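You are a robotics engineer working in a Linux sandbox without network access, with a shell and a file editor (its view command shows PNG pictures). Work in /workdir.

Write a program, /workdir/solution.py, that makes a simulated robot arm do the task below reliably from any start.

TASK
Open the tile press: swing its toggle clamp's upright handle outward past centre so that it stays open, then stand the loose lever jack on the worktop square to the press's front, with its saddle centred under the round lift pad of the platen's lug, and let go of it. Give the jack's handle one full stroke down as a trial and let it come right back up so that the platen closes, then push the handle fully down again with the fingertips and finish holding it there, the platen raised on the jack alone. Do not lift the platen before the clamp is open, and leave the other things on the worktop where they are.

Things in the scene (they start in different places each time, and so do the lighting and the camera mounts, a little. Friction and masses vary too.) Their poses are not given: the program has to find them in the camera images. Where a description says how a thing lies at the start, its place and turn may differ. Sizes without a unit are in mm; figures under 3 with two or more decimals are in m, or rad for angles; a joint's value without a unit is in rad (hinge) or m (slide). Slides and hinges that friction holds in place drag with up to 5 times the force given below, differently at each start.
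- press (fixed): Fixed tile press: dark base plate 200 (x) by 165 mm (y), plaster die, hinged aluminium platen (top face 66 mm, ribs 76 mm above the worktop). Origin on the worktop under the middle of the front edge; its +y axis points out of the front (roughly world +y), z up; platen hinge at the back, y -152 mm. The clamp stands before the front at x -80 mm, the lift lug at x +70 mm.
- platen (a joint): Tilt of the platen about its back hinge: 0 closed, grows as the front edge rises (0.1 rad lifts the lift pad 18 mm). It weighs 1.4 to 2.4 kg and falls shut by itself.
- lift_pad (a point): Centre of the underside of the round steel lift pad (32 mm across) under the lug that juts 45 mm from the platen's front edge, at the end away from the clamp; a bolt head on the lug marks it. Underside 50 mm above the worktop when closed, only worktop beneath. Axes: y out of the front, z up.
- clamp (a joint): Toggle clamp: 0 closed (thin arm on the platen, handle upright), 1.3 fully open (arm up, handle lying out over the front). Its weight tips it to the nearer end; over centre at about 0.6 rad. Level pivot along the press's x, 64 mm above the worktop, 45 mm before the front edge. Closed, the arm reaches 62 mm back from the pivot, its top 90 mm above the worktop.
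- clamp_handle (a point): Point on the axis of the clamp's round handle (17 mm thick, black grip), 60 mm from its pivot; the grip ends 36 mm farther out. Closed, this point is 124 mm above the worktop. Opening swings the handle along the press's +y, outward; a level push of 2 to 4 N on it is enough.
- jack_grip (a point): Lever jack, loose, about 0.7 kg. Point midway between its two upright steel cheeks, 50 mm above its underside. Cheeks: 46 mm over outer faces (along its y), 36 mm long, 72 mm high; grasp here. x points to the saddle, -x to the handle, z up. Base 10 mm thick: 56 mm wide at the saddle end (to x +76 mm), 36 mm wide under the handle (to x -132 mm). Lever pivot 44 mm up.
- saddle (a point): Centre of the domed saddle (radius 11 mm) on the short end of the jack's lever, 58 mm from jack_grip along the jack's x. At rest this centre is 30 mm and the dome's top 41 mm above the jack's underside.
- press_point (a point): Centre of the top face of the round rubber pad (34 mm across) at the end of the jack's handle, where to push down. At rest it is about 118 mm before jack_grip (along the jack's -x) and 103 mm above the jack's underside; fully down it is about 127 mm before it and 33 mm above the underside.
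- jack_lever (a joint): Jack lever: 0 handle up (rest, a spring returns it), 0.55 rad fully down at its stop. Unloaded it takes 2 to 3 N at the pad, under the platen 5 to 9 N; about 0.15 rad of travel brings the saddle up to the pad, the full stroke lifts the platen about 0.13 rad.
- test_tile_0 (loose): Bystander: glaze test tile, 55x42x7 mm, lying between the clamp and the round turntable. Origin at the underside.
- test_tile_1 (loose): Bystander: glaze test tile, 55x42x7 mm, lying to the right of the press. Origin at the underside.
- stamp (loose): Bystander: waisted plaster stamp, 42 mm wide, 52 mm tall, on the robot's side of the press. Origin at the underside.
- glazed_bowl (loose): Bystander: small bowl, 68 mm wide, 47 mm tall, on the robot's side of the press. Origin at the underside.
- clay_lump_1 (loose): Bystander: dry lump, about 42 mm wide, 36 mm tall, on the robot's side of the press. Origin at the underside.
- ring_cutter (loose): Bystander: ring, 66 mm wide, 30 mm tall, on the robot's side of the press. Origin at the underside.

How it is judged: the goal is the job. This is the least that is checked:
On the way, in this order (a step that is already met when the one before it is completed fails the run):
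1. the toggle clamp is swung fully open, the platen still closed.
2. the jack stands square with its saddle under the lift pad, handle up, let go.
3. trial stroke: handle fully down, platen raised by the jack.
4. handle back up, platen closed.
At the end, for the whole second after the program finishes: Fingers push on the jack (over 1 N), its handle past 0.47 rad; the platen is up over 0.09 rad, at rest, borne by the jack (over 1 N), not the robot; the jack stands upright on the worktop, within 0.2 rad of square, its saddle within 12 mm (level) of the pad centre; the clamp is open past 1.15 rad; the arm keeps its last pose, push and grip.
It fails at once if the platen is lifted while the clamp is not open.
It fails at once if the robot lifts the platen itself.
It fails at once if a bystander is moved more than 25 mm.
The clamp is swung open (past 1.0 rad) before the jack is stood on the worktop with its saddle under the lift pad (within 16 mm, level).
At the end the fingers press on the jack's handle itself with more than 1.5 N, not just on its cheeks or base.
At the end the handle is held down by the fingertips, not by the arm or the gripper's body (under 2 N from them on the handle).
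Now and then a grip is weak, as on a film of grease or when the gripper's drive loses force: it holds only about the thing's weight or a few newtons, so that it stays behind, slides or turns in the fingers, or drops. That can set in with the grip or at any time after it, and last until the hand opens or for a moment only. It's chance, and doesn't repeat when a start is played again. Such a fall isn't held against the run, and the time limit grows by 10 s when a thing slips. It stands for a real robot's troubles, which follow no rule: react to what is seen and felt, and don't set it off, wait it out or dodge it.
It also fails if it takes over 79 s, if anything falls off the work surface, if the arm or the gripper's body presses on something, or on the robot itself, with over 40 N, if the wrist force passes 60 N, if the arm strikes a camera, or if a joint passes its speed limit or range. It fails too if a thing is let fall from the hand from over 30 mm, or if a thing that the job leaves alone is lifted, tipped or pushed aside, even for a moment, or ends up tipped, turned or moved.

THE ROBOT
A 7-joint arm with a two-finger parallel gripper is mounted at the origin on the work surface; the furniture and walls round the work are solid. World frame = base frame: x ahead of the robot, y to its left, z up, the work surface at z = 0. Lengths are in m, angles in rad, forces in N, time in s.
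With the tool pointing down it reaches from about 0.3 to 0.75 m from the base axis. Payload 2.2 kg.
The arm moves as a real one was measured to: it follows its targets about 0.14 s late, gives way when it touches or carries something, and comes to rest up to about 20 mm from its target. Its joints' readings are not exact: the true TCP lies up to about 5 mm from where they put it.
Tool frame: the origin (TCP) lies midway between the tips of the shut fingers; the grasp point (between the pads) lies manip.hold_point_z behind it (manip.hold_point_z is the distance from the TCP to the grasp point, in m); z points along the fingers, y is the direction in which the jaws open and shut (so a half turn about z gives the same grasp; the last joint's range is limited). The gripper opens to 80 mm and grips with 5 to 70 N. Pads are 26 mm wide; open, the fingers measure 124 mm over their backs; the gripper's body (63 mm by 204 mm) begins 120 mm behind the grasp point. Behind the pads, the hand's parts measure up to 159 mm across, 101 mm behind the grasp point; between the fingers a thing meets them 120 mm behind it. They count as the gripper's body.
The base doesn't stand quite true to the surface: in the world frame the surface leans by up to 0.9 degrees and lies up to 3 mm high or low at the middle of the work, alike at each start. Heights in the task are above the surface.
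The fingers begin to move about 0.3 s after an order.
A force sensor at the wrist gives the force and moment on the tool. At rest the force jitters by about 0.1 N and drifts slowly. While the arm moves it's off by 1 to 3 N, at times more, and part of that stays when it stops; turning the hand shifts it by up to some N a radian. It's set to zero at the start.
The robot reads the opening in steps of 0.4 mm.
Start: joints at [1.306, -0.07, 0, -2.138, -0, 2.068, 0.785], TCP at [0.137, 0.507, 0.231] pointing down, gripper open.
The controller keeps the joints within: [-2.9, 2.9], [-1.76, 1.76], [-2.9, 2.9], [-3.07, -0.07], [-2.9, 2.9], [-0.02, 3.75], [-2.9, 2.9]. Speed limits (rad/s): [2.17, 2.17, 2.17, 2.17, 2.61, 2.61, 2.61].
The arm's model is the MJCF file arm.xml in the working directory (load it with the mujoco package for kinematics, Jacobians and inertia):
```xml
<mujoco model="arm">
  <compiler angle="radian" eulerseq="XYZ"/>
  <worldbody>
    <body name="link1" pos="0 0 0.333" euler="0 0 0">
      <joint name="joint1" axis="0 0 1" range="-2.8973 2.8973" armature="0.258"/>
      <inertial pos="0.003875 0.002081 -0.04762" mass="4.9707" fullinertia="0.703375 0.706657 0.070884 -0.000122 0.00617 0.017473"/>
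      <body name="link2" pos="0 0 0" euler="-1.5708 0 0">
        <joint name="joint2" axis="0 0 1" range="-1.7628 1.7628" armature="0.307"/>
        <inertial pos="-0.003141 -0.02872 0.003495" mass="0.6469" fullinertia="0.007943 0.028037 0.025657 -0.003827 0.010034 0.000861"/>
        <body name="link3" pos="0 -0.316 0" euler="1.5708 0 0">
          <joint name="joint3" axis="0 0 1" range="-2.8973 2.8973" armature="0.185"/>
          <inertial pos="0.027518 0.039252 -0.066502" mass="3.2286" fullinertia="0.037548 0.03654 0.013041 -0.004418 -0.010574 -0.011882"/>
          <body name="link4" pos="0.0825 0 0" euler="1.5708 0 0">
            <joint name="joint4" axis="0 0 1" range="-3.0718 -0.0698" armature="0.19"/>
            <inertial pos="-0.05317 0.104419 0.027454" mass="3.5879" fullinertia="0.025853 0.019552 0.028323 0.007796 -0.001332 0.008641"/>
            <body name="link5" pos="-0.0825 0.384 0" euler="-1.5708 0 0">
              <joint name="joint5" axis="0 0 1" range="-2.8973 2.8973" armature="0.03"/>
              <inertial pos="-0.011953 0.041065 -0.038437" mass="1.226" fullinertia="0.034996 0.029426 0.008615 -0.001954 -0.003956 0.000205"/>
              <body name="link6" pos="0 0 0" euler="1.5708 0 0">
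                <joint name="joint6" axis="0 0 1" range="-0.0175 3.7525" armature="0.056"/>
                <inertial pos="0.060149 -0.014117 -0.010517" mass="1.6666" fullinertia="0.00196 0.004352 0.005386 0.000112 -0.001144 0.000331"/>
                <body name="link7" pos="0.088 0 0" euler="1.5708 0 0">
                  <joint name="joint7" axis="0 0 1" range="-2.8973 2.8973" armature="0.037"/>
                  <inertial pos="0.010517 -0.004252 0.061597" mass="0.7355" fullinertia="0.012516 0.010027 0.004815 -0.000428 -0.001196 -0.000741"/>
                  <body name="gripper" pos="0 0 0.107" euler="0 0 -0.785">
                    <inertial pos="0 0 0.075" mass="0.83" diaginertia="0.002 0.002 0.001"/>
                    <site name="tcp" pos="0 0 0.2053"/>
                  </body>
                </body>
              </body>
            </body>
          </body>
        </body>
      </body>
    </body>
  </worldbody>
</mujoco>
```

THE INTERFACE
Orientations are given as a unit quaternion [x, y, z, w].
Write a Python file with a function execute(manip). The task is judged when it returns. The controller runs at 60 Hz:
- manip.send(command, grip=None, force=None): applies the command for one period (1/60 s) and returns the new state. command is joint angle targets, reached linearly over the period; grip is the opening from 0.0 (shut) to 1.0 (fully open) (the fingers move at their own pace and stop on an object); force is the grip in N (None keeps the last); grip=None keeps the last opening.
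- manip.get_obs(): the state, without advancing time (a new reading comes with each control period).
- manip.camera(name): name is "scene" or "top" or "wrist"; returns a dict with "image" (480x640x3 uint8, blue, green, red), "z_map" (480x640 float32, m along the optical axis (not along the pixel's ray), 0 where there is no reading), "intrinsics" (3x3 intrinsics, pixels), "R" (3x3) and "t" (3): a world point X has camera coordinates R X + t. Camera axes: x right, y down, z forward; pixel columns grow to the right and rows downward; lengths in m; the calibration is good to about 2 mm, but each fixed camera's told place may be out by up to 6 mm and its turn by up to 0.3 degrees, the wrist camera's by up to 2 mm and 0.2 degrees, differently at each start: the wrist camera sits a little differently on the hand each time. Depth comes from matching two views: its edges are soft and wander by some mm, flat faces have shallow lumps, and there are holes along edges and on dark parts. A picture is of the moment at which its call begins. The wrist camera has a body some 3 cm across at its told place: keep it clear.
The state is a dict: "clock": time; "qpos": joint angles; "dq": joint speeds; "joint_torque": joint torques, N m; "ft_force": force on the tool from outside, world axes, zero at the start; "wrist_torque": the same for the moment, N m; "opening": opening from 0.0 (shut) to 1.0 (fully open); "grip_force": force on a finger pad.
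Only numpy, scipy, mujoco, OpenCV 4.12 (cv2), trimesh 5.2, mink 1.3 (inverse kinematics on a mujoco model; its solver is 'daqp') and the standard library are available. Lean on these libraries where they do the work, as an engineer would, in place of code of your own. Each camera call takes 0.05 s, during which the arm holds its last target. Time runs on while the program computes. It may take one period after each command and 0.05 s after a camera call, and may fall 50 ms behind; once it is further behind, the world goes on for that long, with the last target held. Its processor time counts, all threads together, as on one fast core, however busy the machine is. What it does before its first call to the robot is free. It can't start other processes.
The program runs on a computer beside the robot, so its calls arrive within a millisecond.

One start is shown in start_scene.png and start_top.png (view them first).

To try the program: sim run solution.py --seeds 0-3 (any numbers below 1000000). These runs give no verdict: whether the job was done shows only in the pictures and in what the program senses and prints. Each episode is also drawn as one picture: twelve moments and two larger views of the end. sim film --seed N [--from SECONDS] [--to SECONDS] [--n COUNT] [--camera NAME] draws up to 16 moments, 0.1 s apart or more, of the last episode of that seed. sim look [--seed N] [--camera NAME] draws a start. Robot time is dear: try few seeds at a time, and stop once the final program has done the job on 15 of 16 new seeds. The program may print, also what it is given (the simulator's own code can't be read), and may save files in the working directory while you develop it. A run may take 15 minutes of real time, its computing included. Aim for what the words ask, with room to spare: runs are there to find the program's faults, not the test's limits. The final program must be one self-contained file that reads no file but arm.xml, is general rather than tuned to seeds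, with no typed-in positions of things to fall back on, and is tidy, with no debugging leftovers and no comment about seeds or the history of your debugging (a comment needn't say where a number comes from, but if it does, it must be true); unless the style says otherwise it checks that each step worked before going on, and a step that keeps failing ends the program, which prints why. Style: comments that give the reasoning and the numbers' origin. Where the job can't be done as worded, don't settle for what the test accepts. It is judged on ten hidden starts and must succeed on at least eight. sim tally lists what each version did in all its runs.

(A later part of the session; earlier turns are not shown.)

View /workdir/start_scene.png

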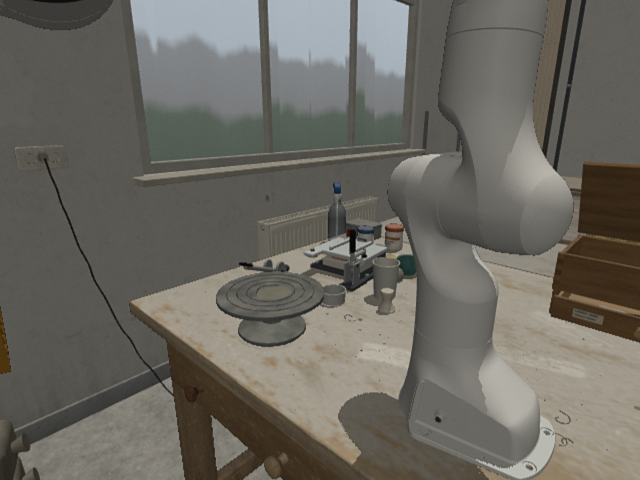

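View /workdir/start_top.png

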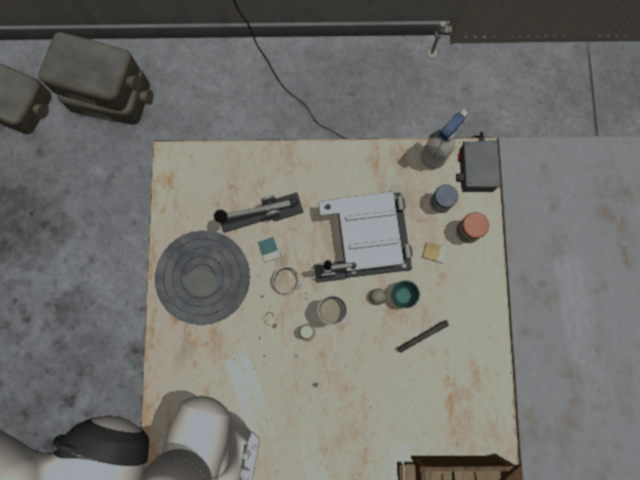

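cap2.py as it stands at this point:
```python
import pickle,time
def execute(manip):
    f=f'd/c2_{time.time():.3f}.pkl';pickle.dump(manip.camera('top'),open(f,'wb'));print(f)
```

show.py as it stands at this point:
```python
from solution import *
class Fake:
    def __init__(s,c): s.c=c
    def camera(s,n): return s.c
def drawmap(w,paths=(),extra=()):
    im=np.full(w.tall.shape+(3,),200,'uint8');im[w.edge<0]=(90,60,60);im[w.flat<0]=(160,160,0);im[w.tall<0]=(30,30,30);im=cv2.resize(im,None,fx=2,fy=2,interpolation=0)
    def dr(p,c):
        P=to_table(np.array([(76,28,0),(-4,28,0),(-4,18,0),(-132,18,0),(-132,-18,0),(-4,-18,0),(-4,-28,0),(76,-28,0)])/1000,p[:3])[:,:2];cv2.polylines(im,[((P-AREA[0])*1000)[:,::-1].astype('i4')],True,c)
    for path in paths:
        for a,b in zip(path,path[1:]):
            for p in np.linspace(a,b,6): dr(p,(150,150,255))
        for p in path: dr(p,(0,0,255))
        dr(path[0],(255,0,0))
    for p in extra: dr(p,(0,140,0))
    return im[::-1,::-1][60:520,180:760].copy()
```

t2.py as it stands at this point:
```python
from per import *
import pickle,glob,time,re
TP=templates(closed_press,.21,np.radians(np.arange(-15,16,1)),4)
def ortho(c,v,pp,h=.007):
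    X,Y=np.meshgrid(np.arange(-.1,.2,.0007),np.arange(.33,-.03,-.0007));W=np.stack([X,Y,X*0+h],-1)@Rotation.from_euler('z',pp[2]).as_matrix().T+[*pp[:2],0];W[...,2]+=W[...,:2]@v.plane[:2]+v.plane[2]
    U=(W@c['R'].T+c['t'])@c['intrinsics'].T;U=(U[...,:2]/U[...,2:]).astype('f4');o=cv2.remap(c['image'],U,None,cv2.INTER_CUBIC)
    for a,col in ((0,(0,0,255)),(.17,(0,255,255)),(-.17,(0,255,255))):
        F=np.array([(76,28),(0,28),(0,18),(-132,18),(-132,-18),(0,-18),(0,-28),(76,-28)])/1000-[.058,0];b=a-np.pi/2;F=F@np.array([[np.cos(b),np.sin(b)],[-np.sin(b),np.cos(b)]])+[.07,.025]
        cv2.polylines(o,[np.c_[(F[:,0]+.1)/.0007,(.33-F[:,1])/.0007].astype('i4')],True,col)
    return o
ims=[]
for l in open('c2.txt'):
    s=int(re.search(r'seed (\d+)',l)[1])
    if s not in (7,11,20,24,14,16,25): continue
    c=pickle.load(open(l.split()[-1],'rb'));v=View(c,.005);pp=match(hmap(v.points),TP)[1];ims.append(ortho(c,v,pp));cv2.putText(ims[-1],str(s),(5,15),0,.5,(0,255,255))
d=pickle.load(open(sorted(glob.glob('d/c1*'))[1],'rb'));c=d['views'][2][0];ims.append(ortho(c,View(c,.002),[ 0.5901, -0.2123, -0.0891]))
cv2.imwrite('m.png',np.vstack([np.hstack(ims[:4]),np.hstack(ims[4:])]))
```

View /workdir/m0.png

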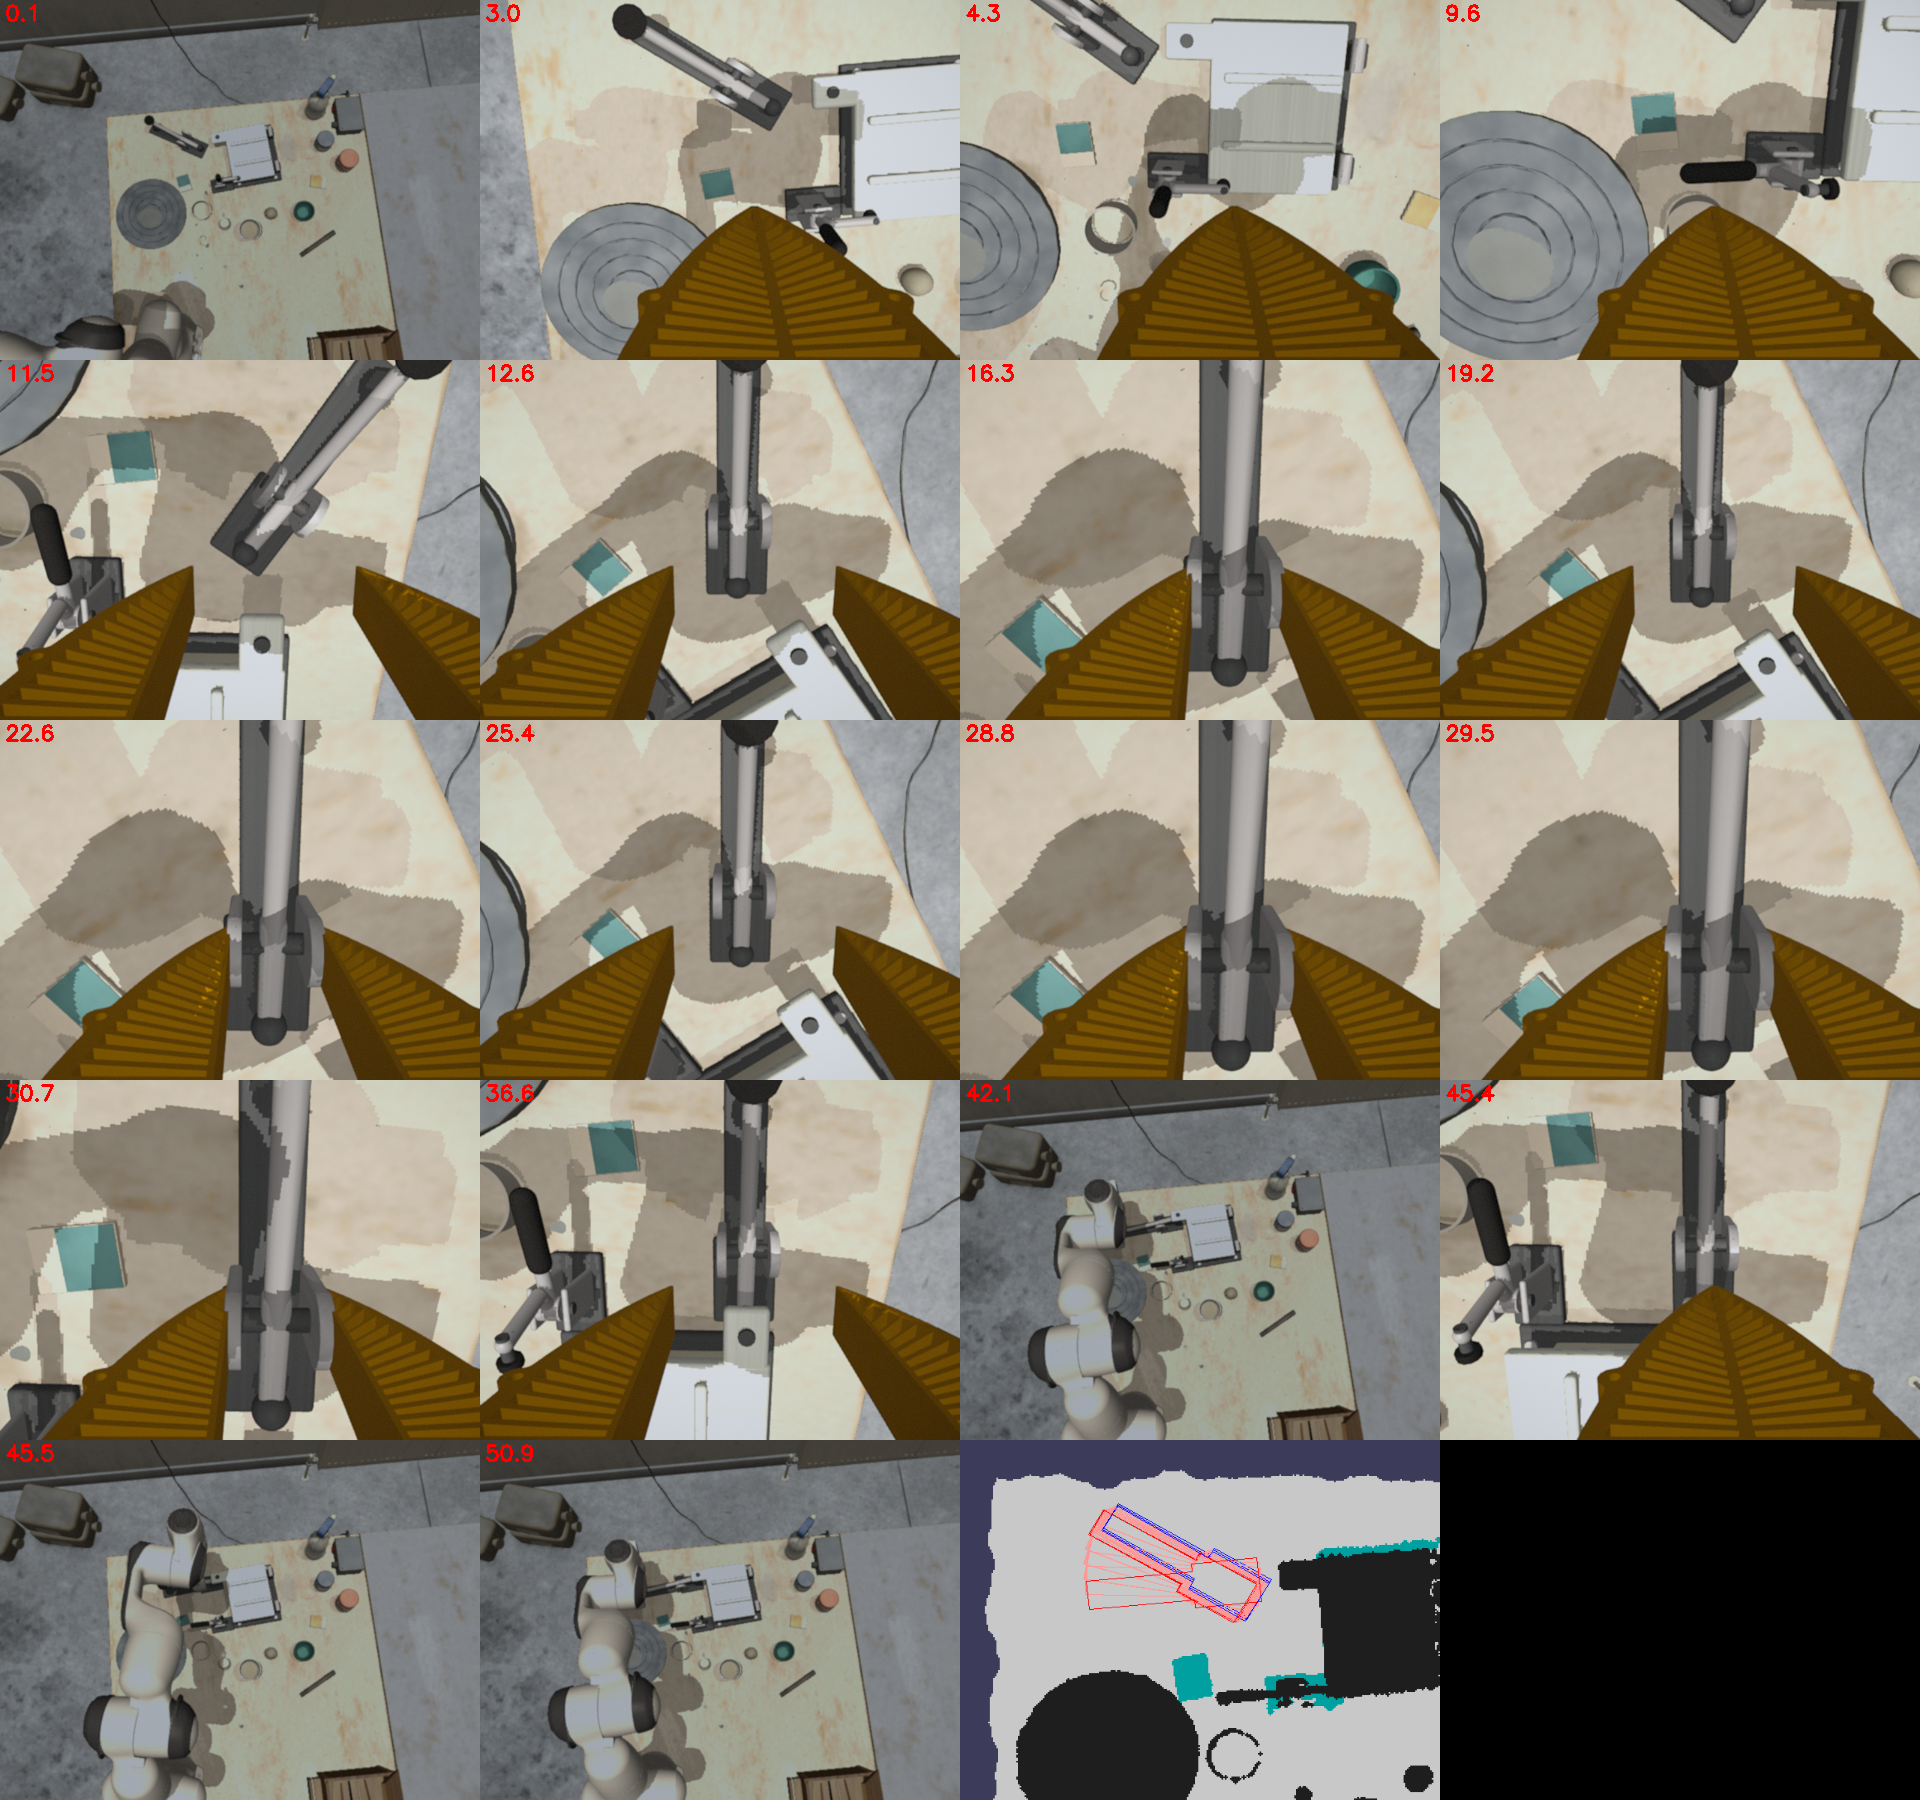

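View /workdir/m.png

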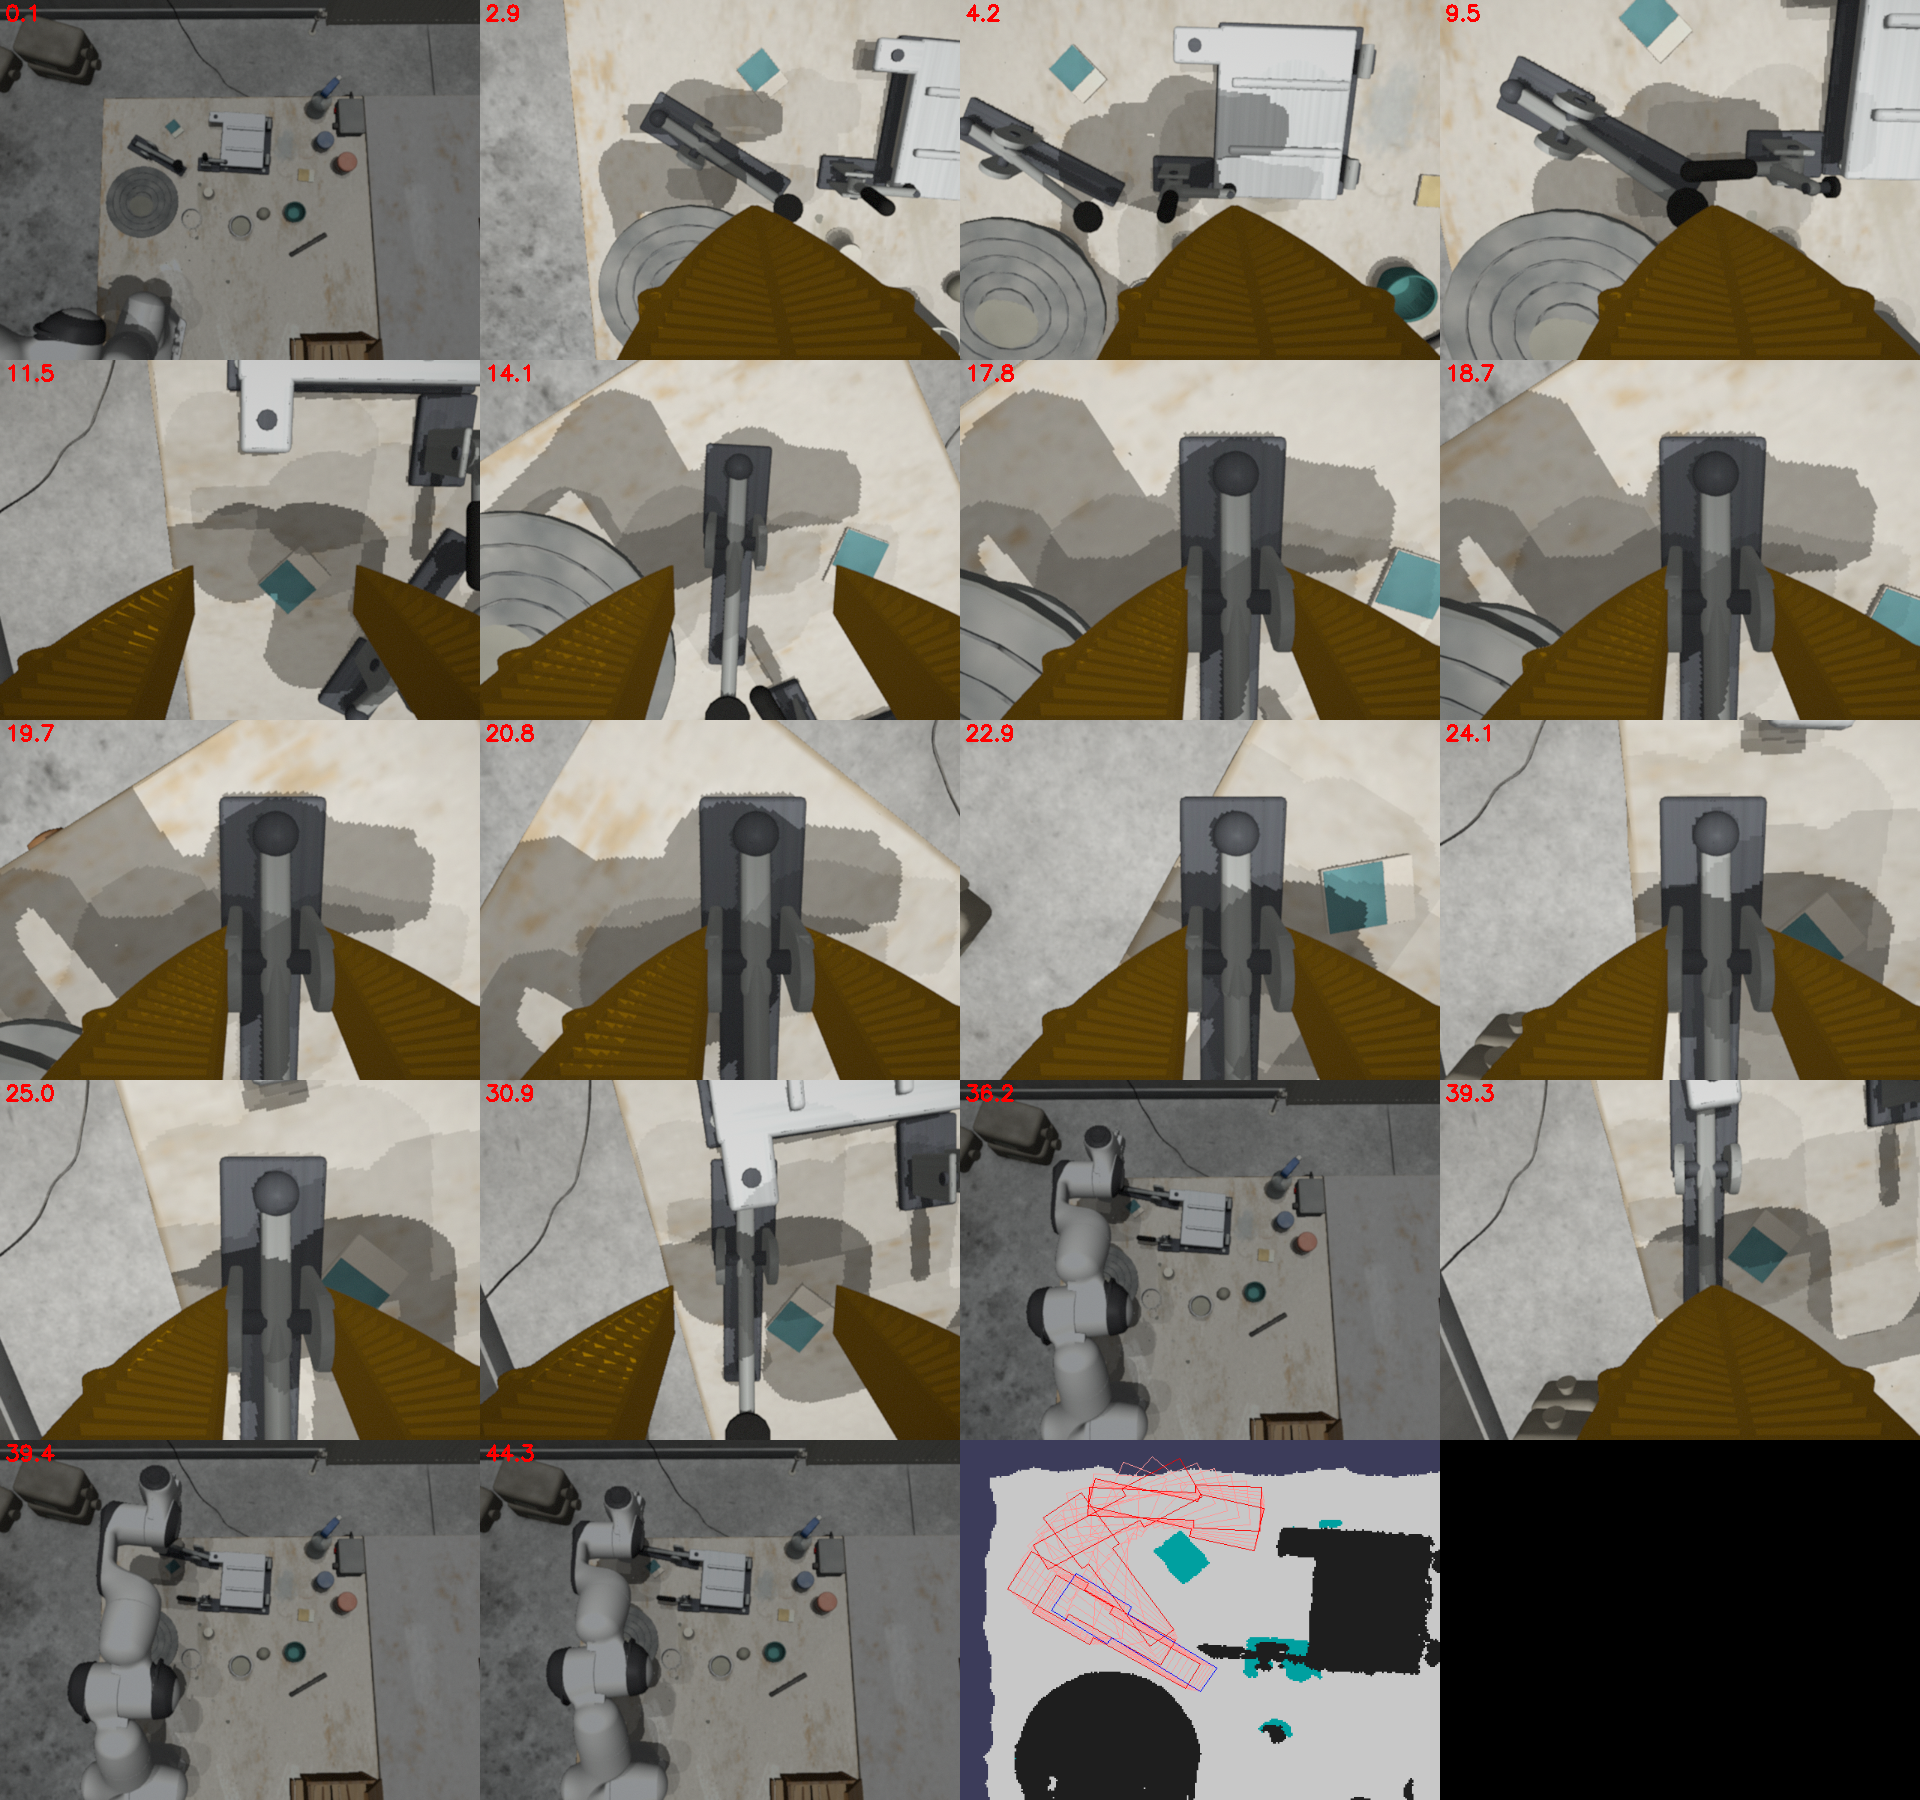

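```bash
cd /workdir; for s in $(seq 100 195); do echo $s $(sim look --seed $s --camera top); done > looks.txt; python -c "
import cv2,numpy as np
ims=[]
for l in open('looks.txt'):
    im=cv2.imread(l.split()[-1])[110:320,130:380].copy();im=cv2.convertScaleAbs(im,alpha=150/im.mean());cv2.putText(im,l.split()[0],(3,14),0,.5,(0,0,255),2);ims.append(im)
for k in (0,1): cv2.imwrite(f'm{k}.png',np.vstack([np.hstack(ims[i:i+8]) for i in range(48*k,48*k+48,8)]))"
```

View /workdir/m0.png

View /workdir/m1.png

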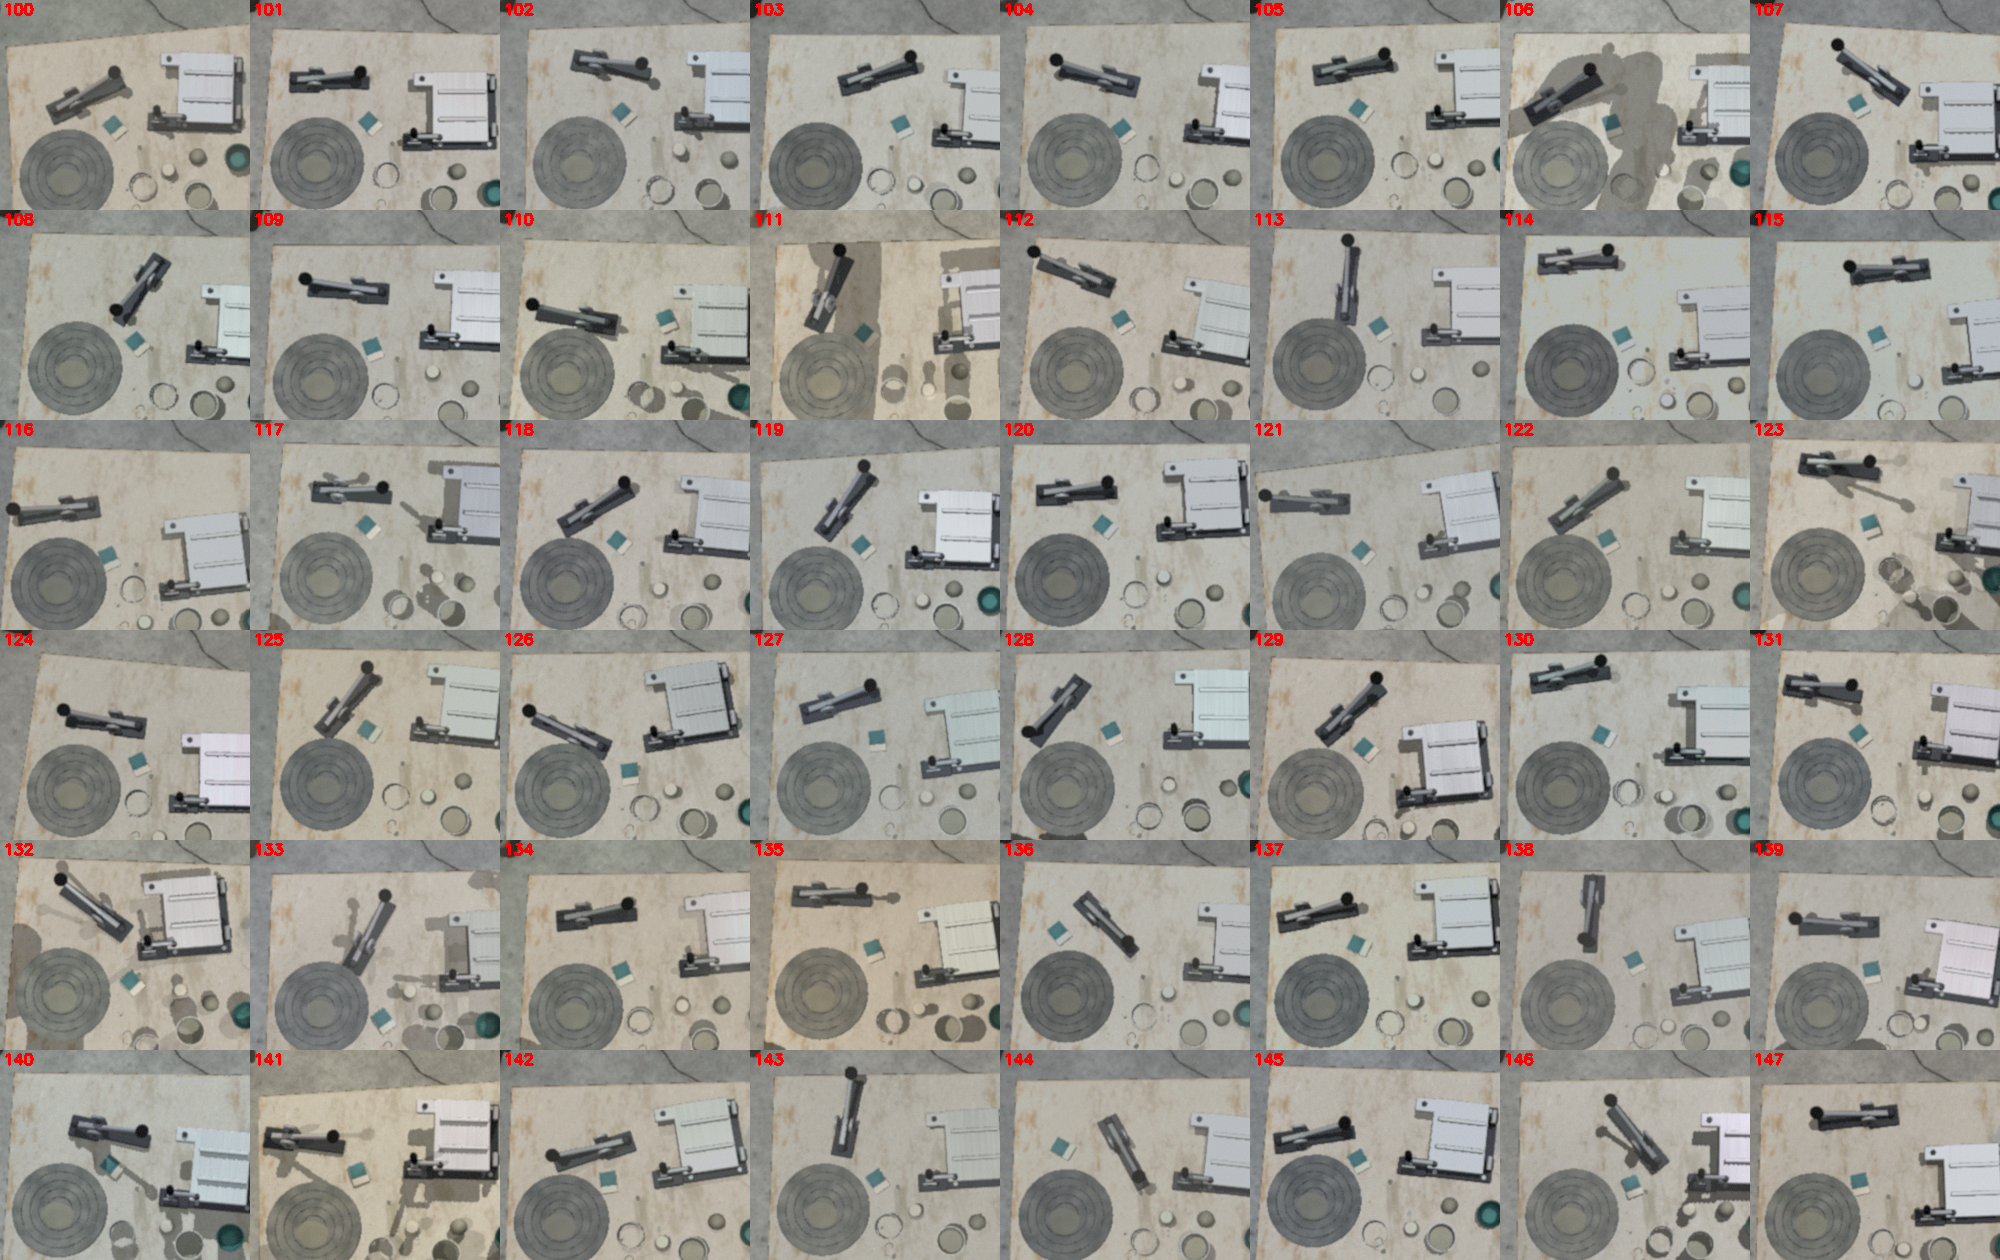

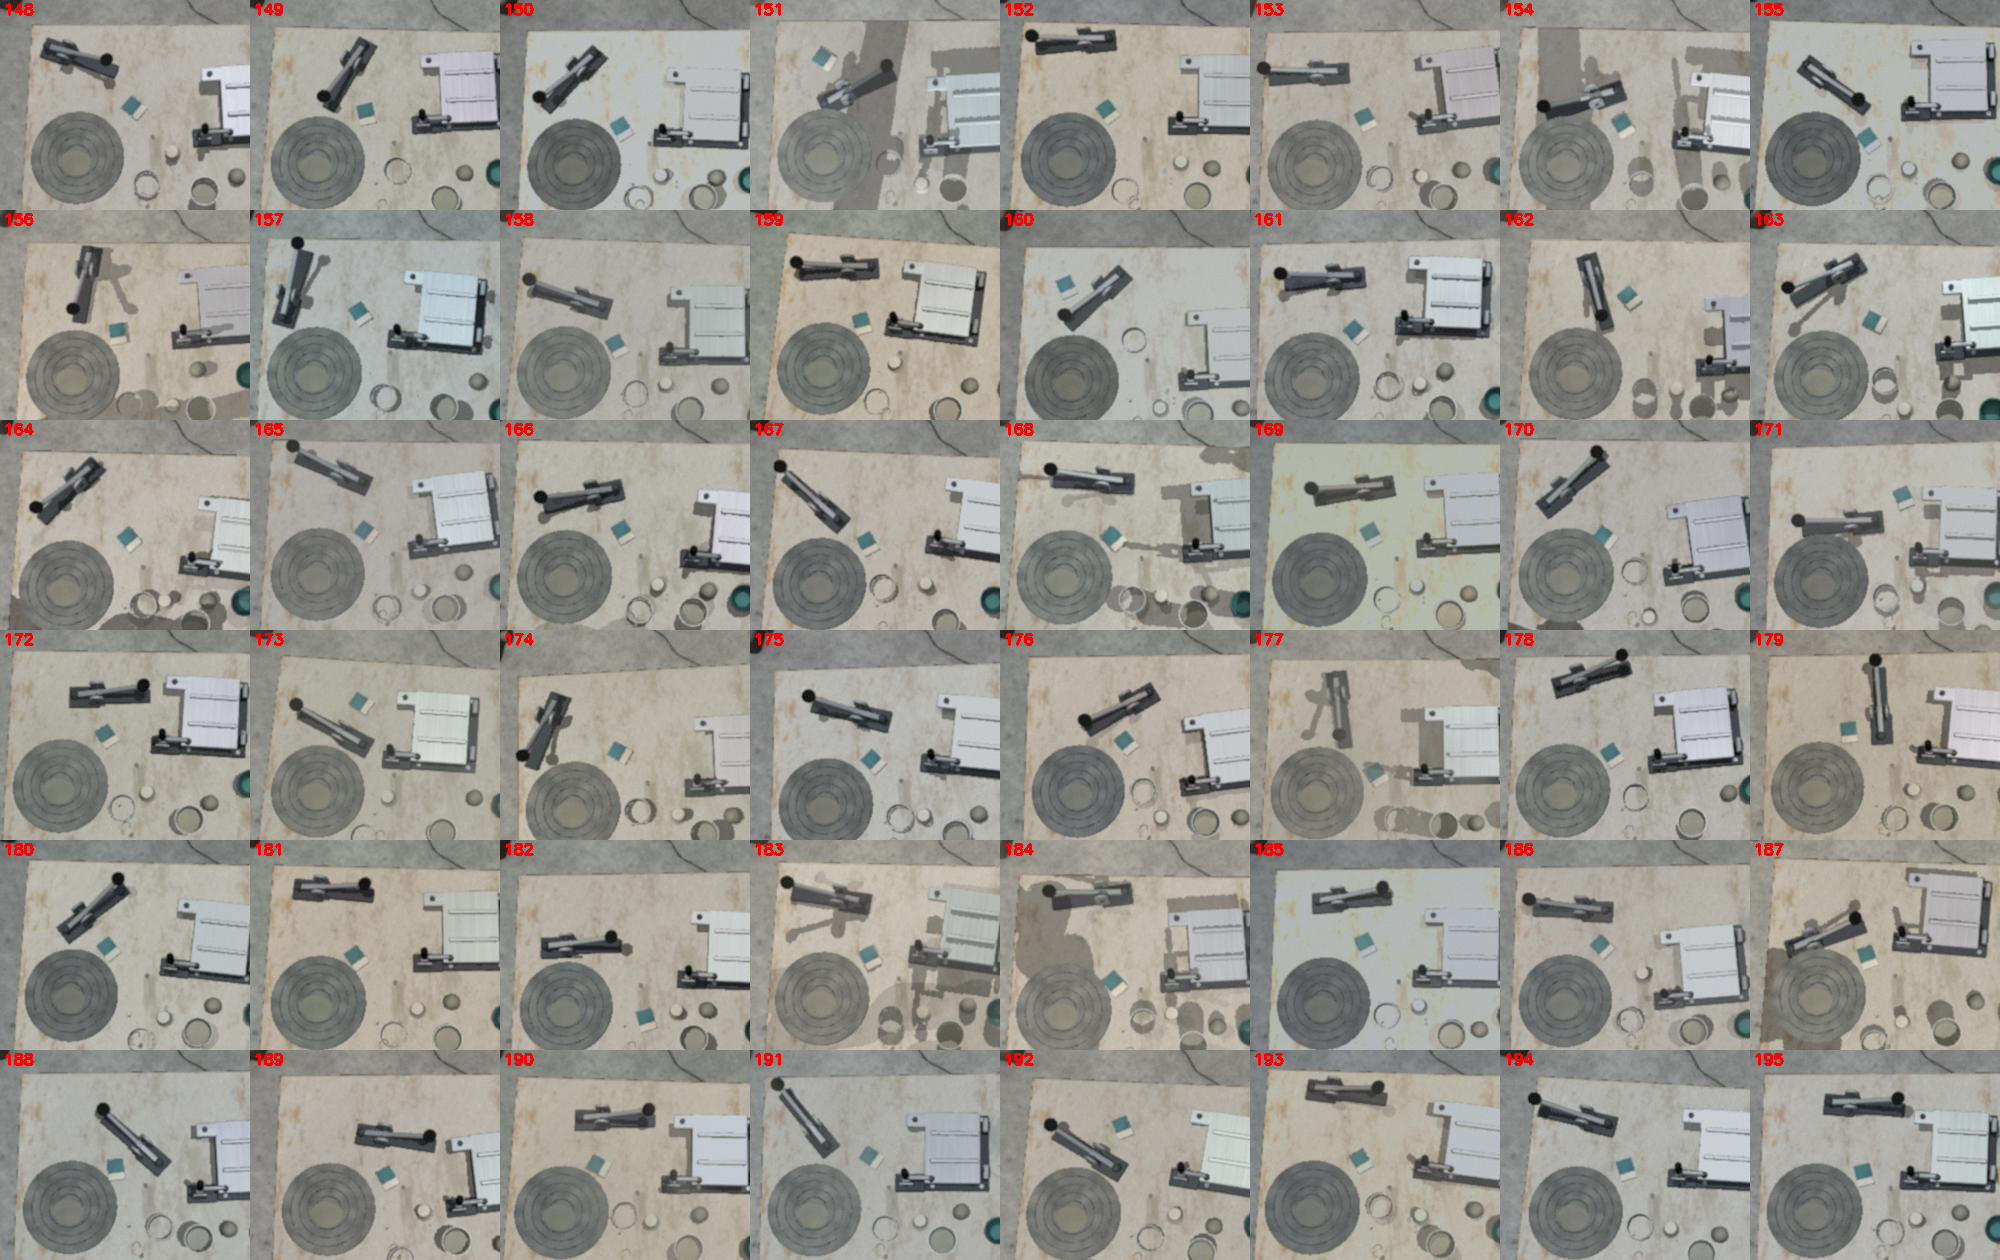

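```bash
cd /workdir; sim run cap2.py --seeds 110,126,171,187,154,155,144,173,162,192,160,107 | grep -E "seed|d/c2" | grep -v drawn | paste - - > c3.txt; cat > t7.py <<'E'
from show import *
import pickle,re
exec(open('t2.py').read().split("def ortho")[1].split("ims=[]")[0].join(["def ortho",""]))
np.set_printoptions(precision=3,suppress=True,linewidth=200)
pf = Finder("press", press_shape, 0.21, np.radians(np.arange(-30, 31, 1.5)));jf=Finder("jack", jack_shape, 0.16, np.radians(np.arange(0, 360, 3)))
ims=[]
for l in list(open('c3.txt'))+[x for x in open('c2.txt') if x.startswith('seed 7:')]:
    s=int(re.search(r'seed (\d+)',l)[1]);c=pickle.load(open(l.split()[-1],'rb'));v=View(Fake(c),'top');p=pf.find(v);j=jf.find(v)
    P=v.points;T=P[(abs(P[:,2]-.09)<.012)&(norm(P[:,:2]-[.345,.045])<.125)];c0=np.median(T[:,:2],0)
    L=to_local(np.r_[c0,0],j);sw=np.array([CLAMP_PIVOT+turn('x',-a)@(0,0,r) for a in np.linspace(0,1.3,14) for r in np.linspace(.03,.088,6)])
    print(s,'turntable',c0,np.percentile(norm(T[:,:2]-c0),95).round(3),'in jack',L[:2],'grip gap',(norm(L[:2])-.11).round(3),'swing gap',(jack_shape(to_local(to_table(sw,p),j)).min()-.0085).round(3))
    ims.append(ortho(c,v,p));cv2.putText(ims[-1],str(s),(5,15),0,.5,(0,255,255))
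cv2.imwrite('m.png',np.vstack([np.hstack(ims[i:i+4]) for i in (0,4,8)]))
E
python t7.py
```

View /workdir/m.png

```text
110 turntable [0.364 0.031] 0.103 in jack [-0.008 -0.164] grip gap 0.054 swing gap 0.099
126 turntable [0.373 0.035] 0.1 in jack [-0.447 -0.203] grip gap 0.381 swing gap 0.188
171 turntable [0.373 0.036] 0.101 in jack [-0.079 -0.161] grip gap 0.069 swing gap 0.088
187 turntable [0.376 0.038] 0.1 in jack [0.369 0.093] grip gap 0.27 swing gap 0.171
154 turntable [0.368 0.038] 0.102 in jack [-0.104 -0.153] grip gap 0.075 swing gap 0.126
155 turntable [0.375 0.039] 0.1 in jack [-0.133  0.184] grip gap 0.117 swing gap 0.028
144 turntable [0.365 0.034] 0.102 in jack [-0.128  0.2  ] grip gap 0.127 swing gap 0.005
173 turntable [0.369 0.034] 0.101 in jack [ 0.036 -0.169] grip gap 0.063 swing gap 0.046
162 turntable [0.369 0.041] 0.101 in jack [-0.247  0.096] grip gap 0.155 swing gap 0.193
192 turntable [0.37  0.034] 0.102 in jack [ 0.037 -0.172] grip gap 0.066 swing gap 0.078
160 turntable [0.365 0.031] 0.101 in jack [-0.228 -0.136] grip gap 0.155 swing gap 0.253
107 turntable [0.373 0.033] 0.099 in jack [ 0.025 -0.257] grip gap 0.148 swing gap 0.132
7 turntable [0.374 0.037] 0.101 in jack [-0.093  0.167] grip gap 0.082 swing gap -0.008
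```

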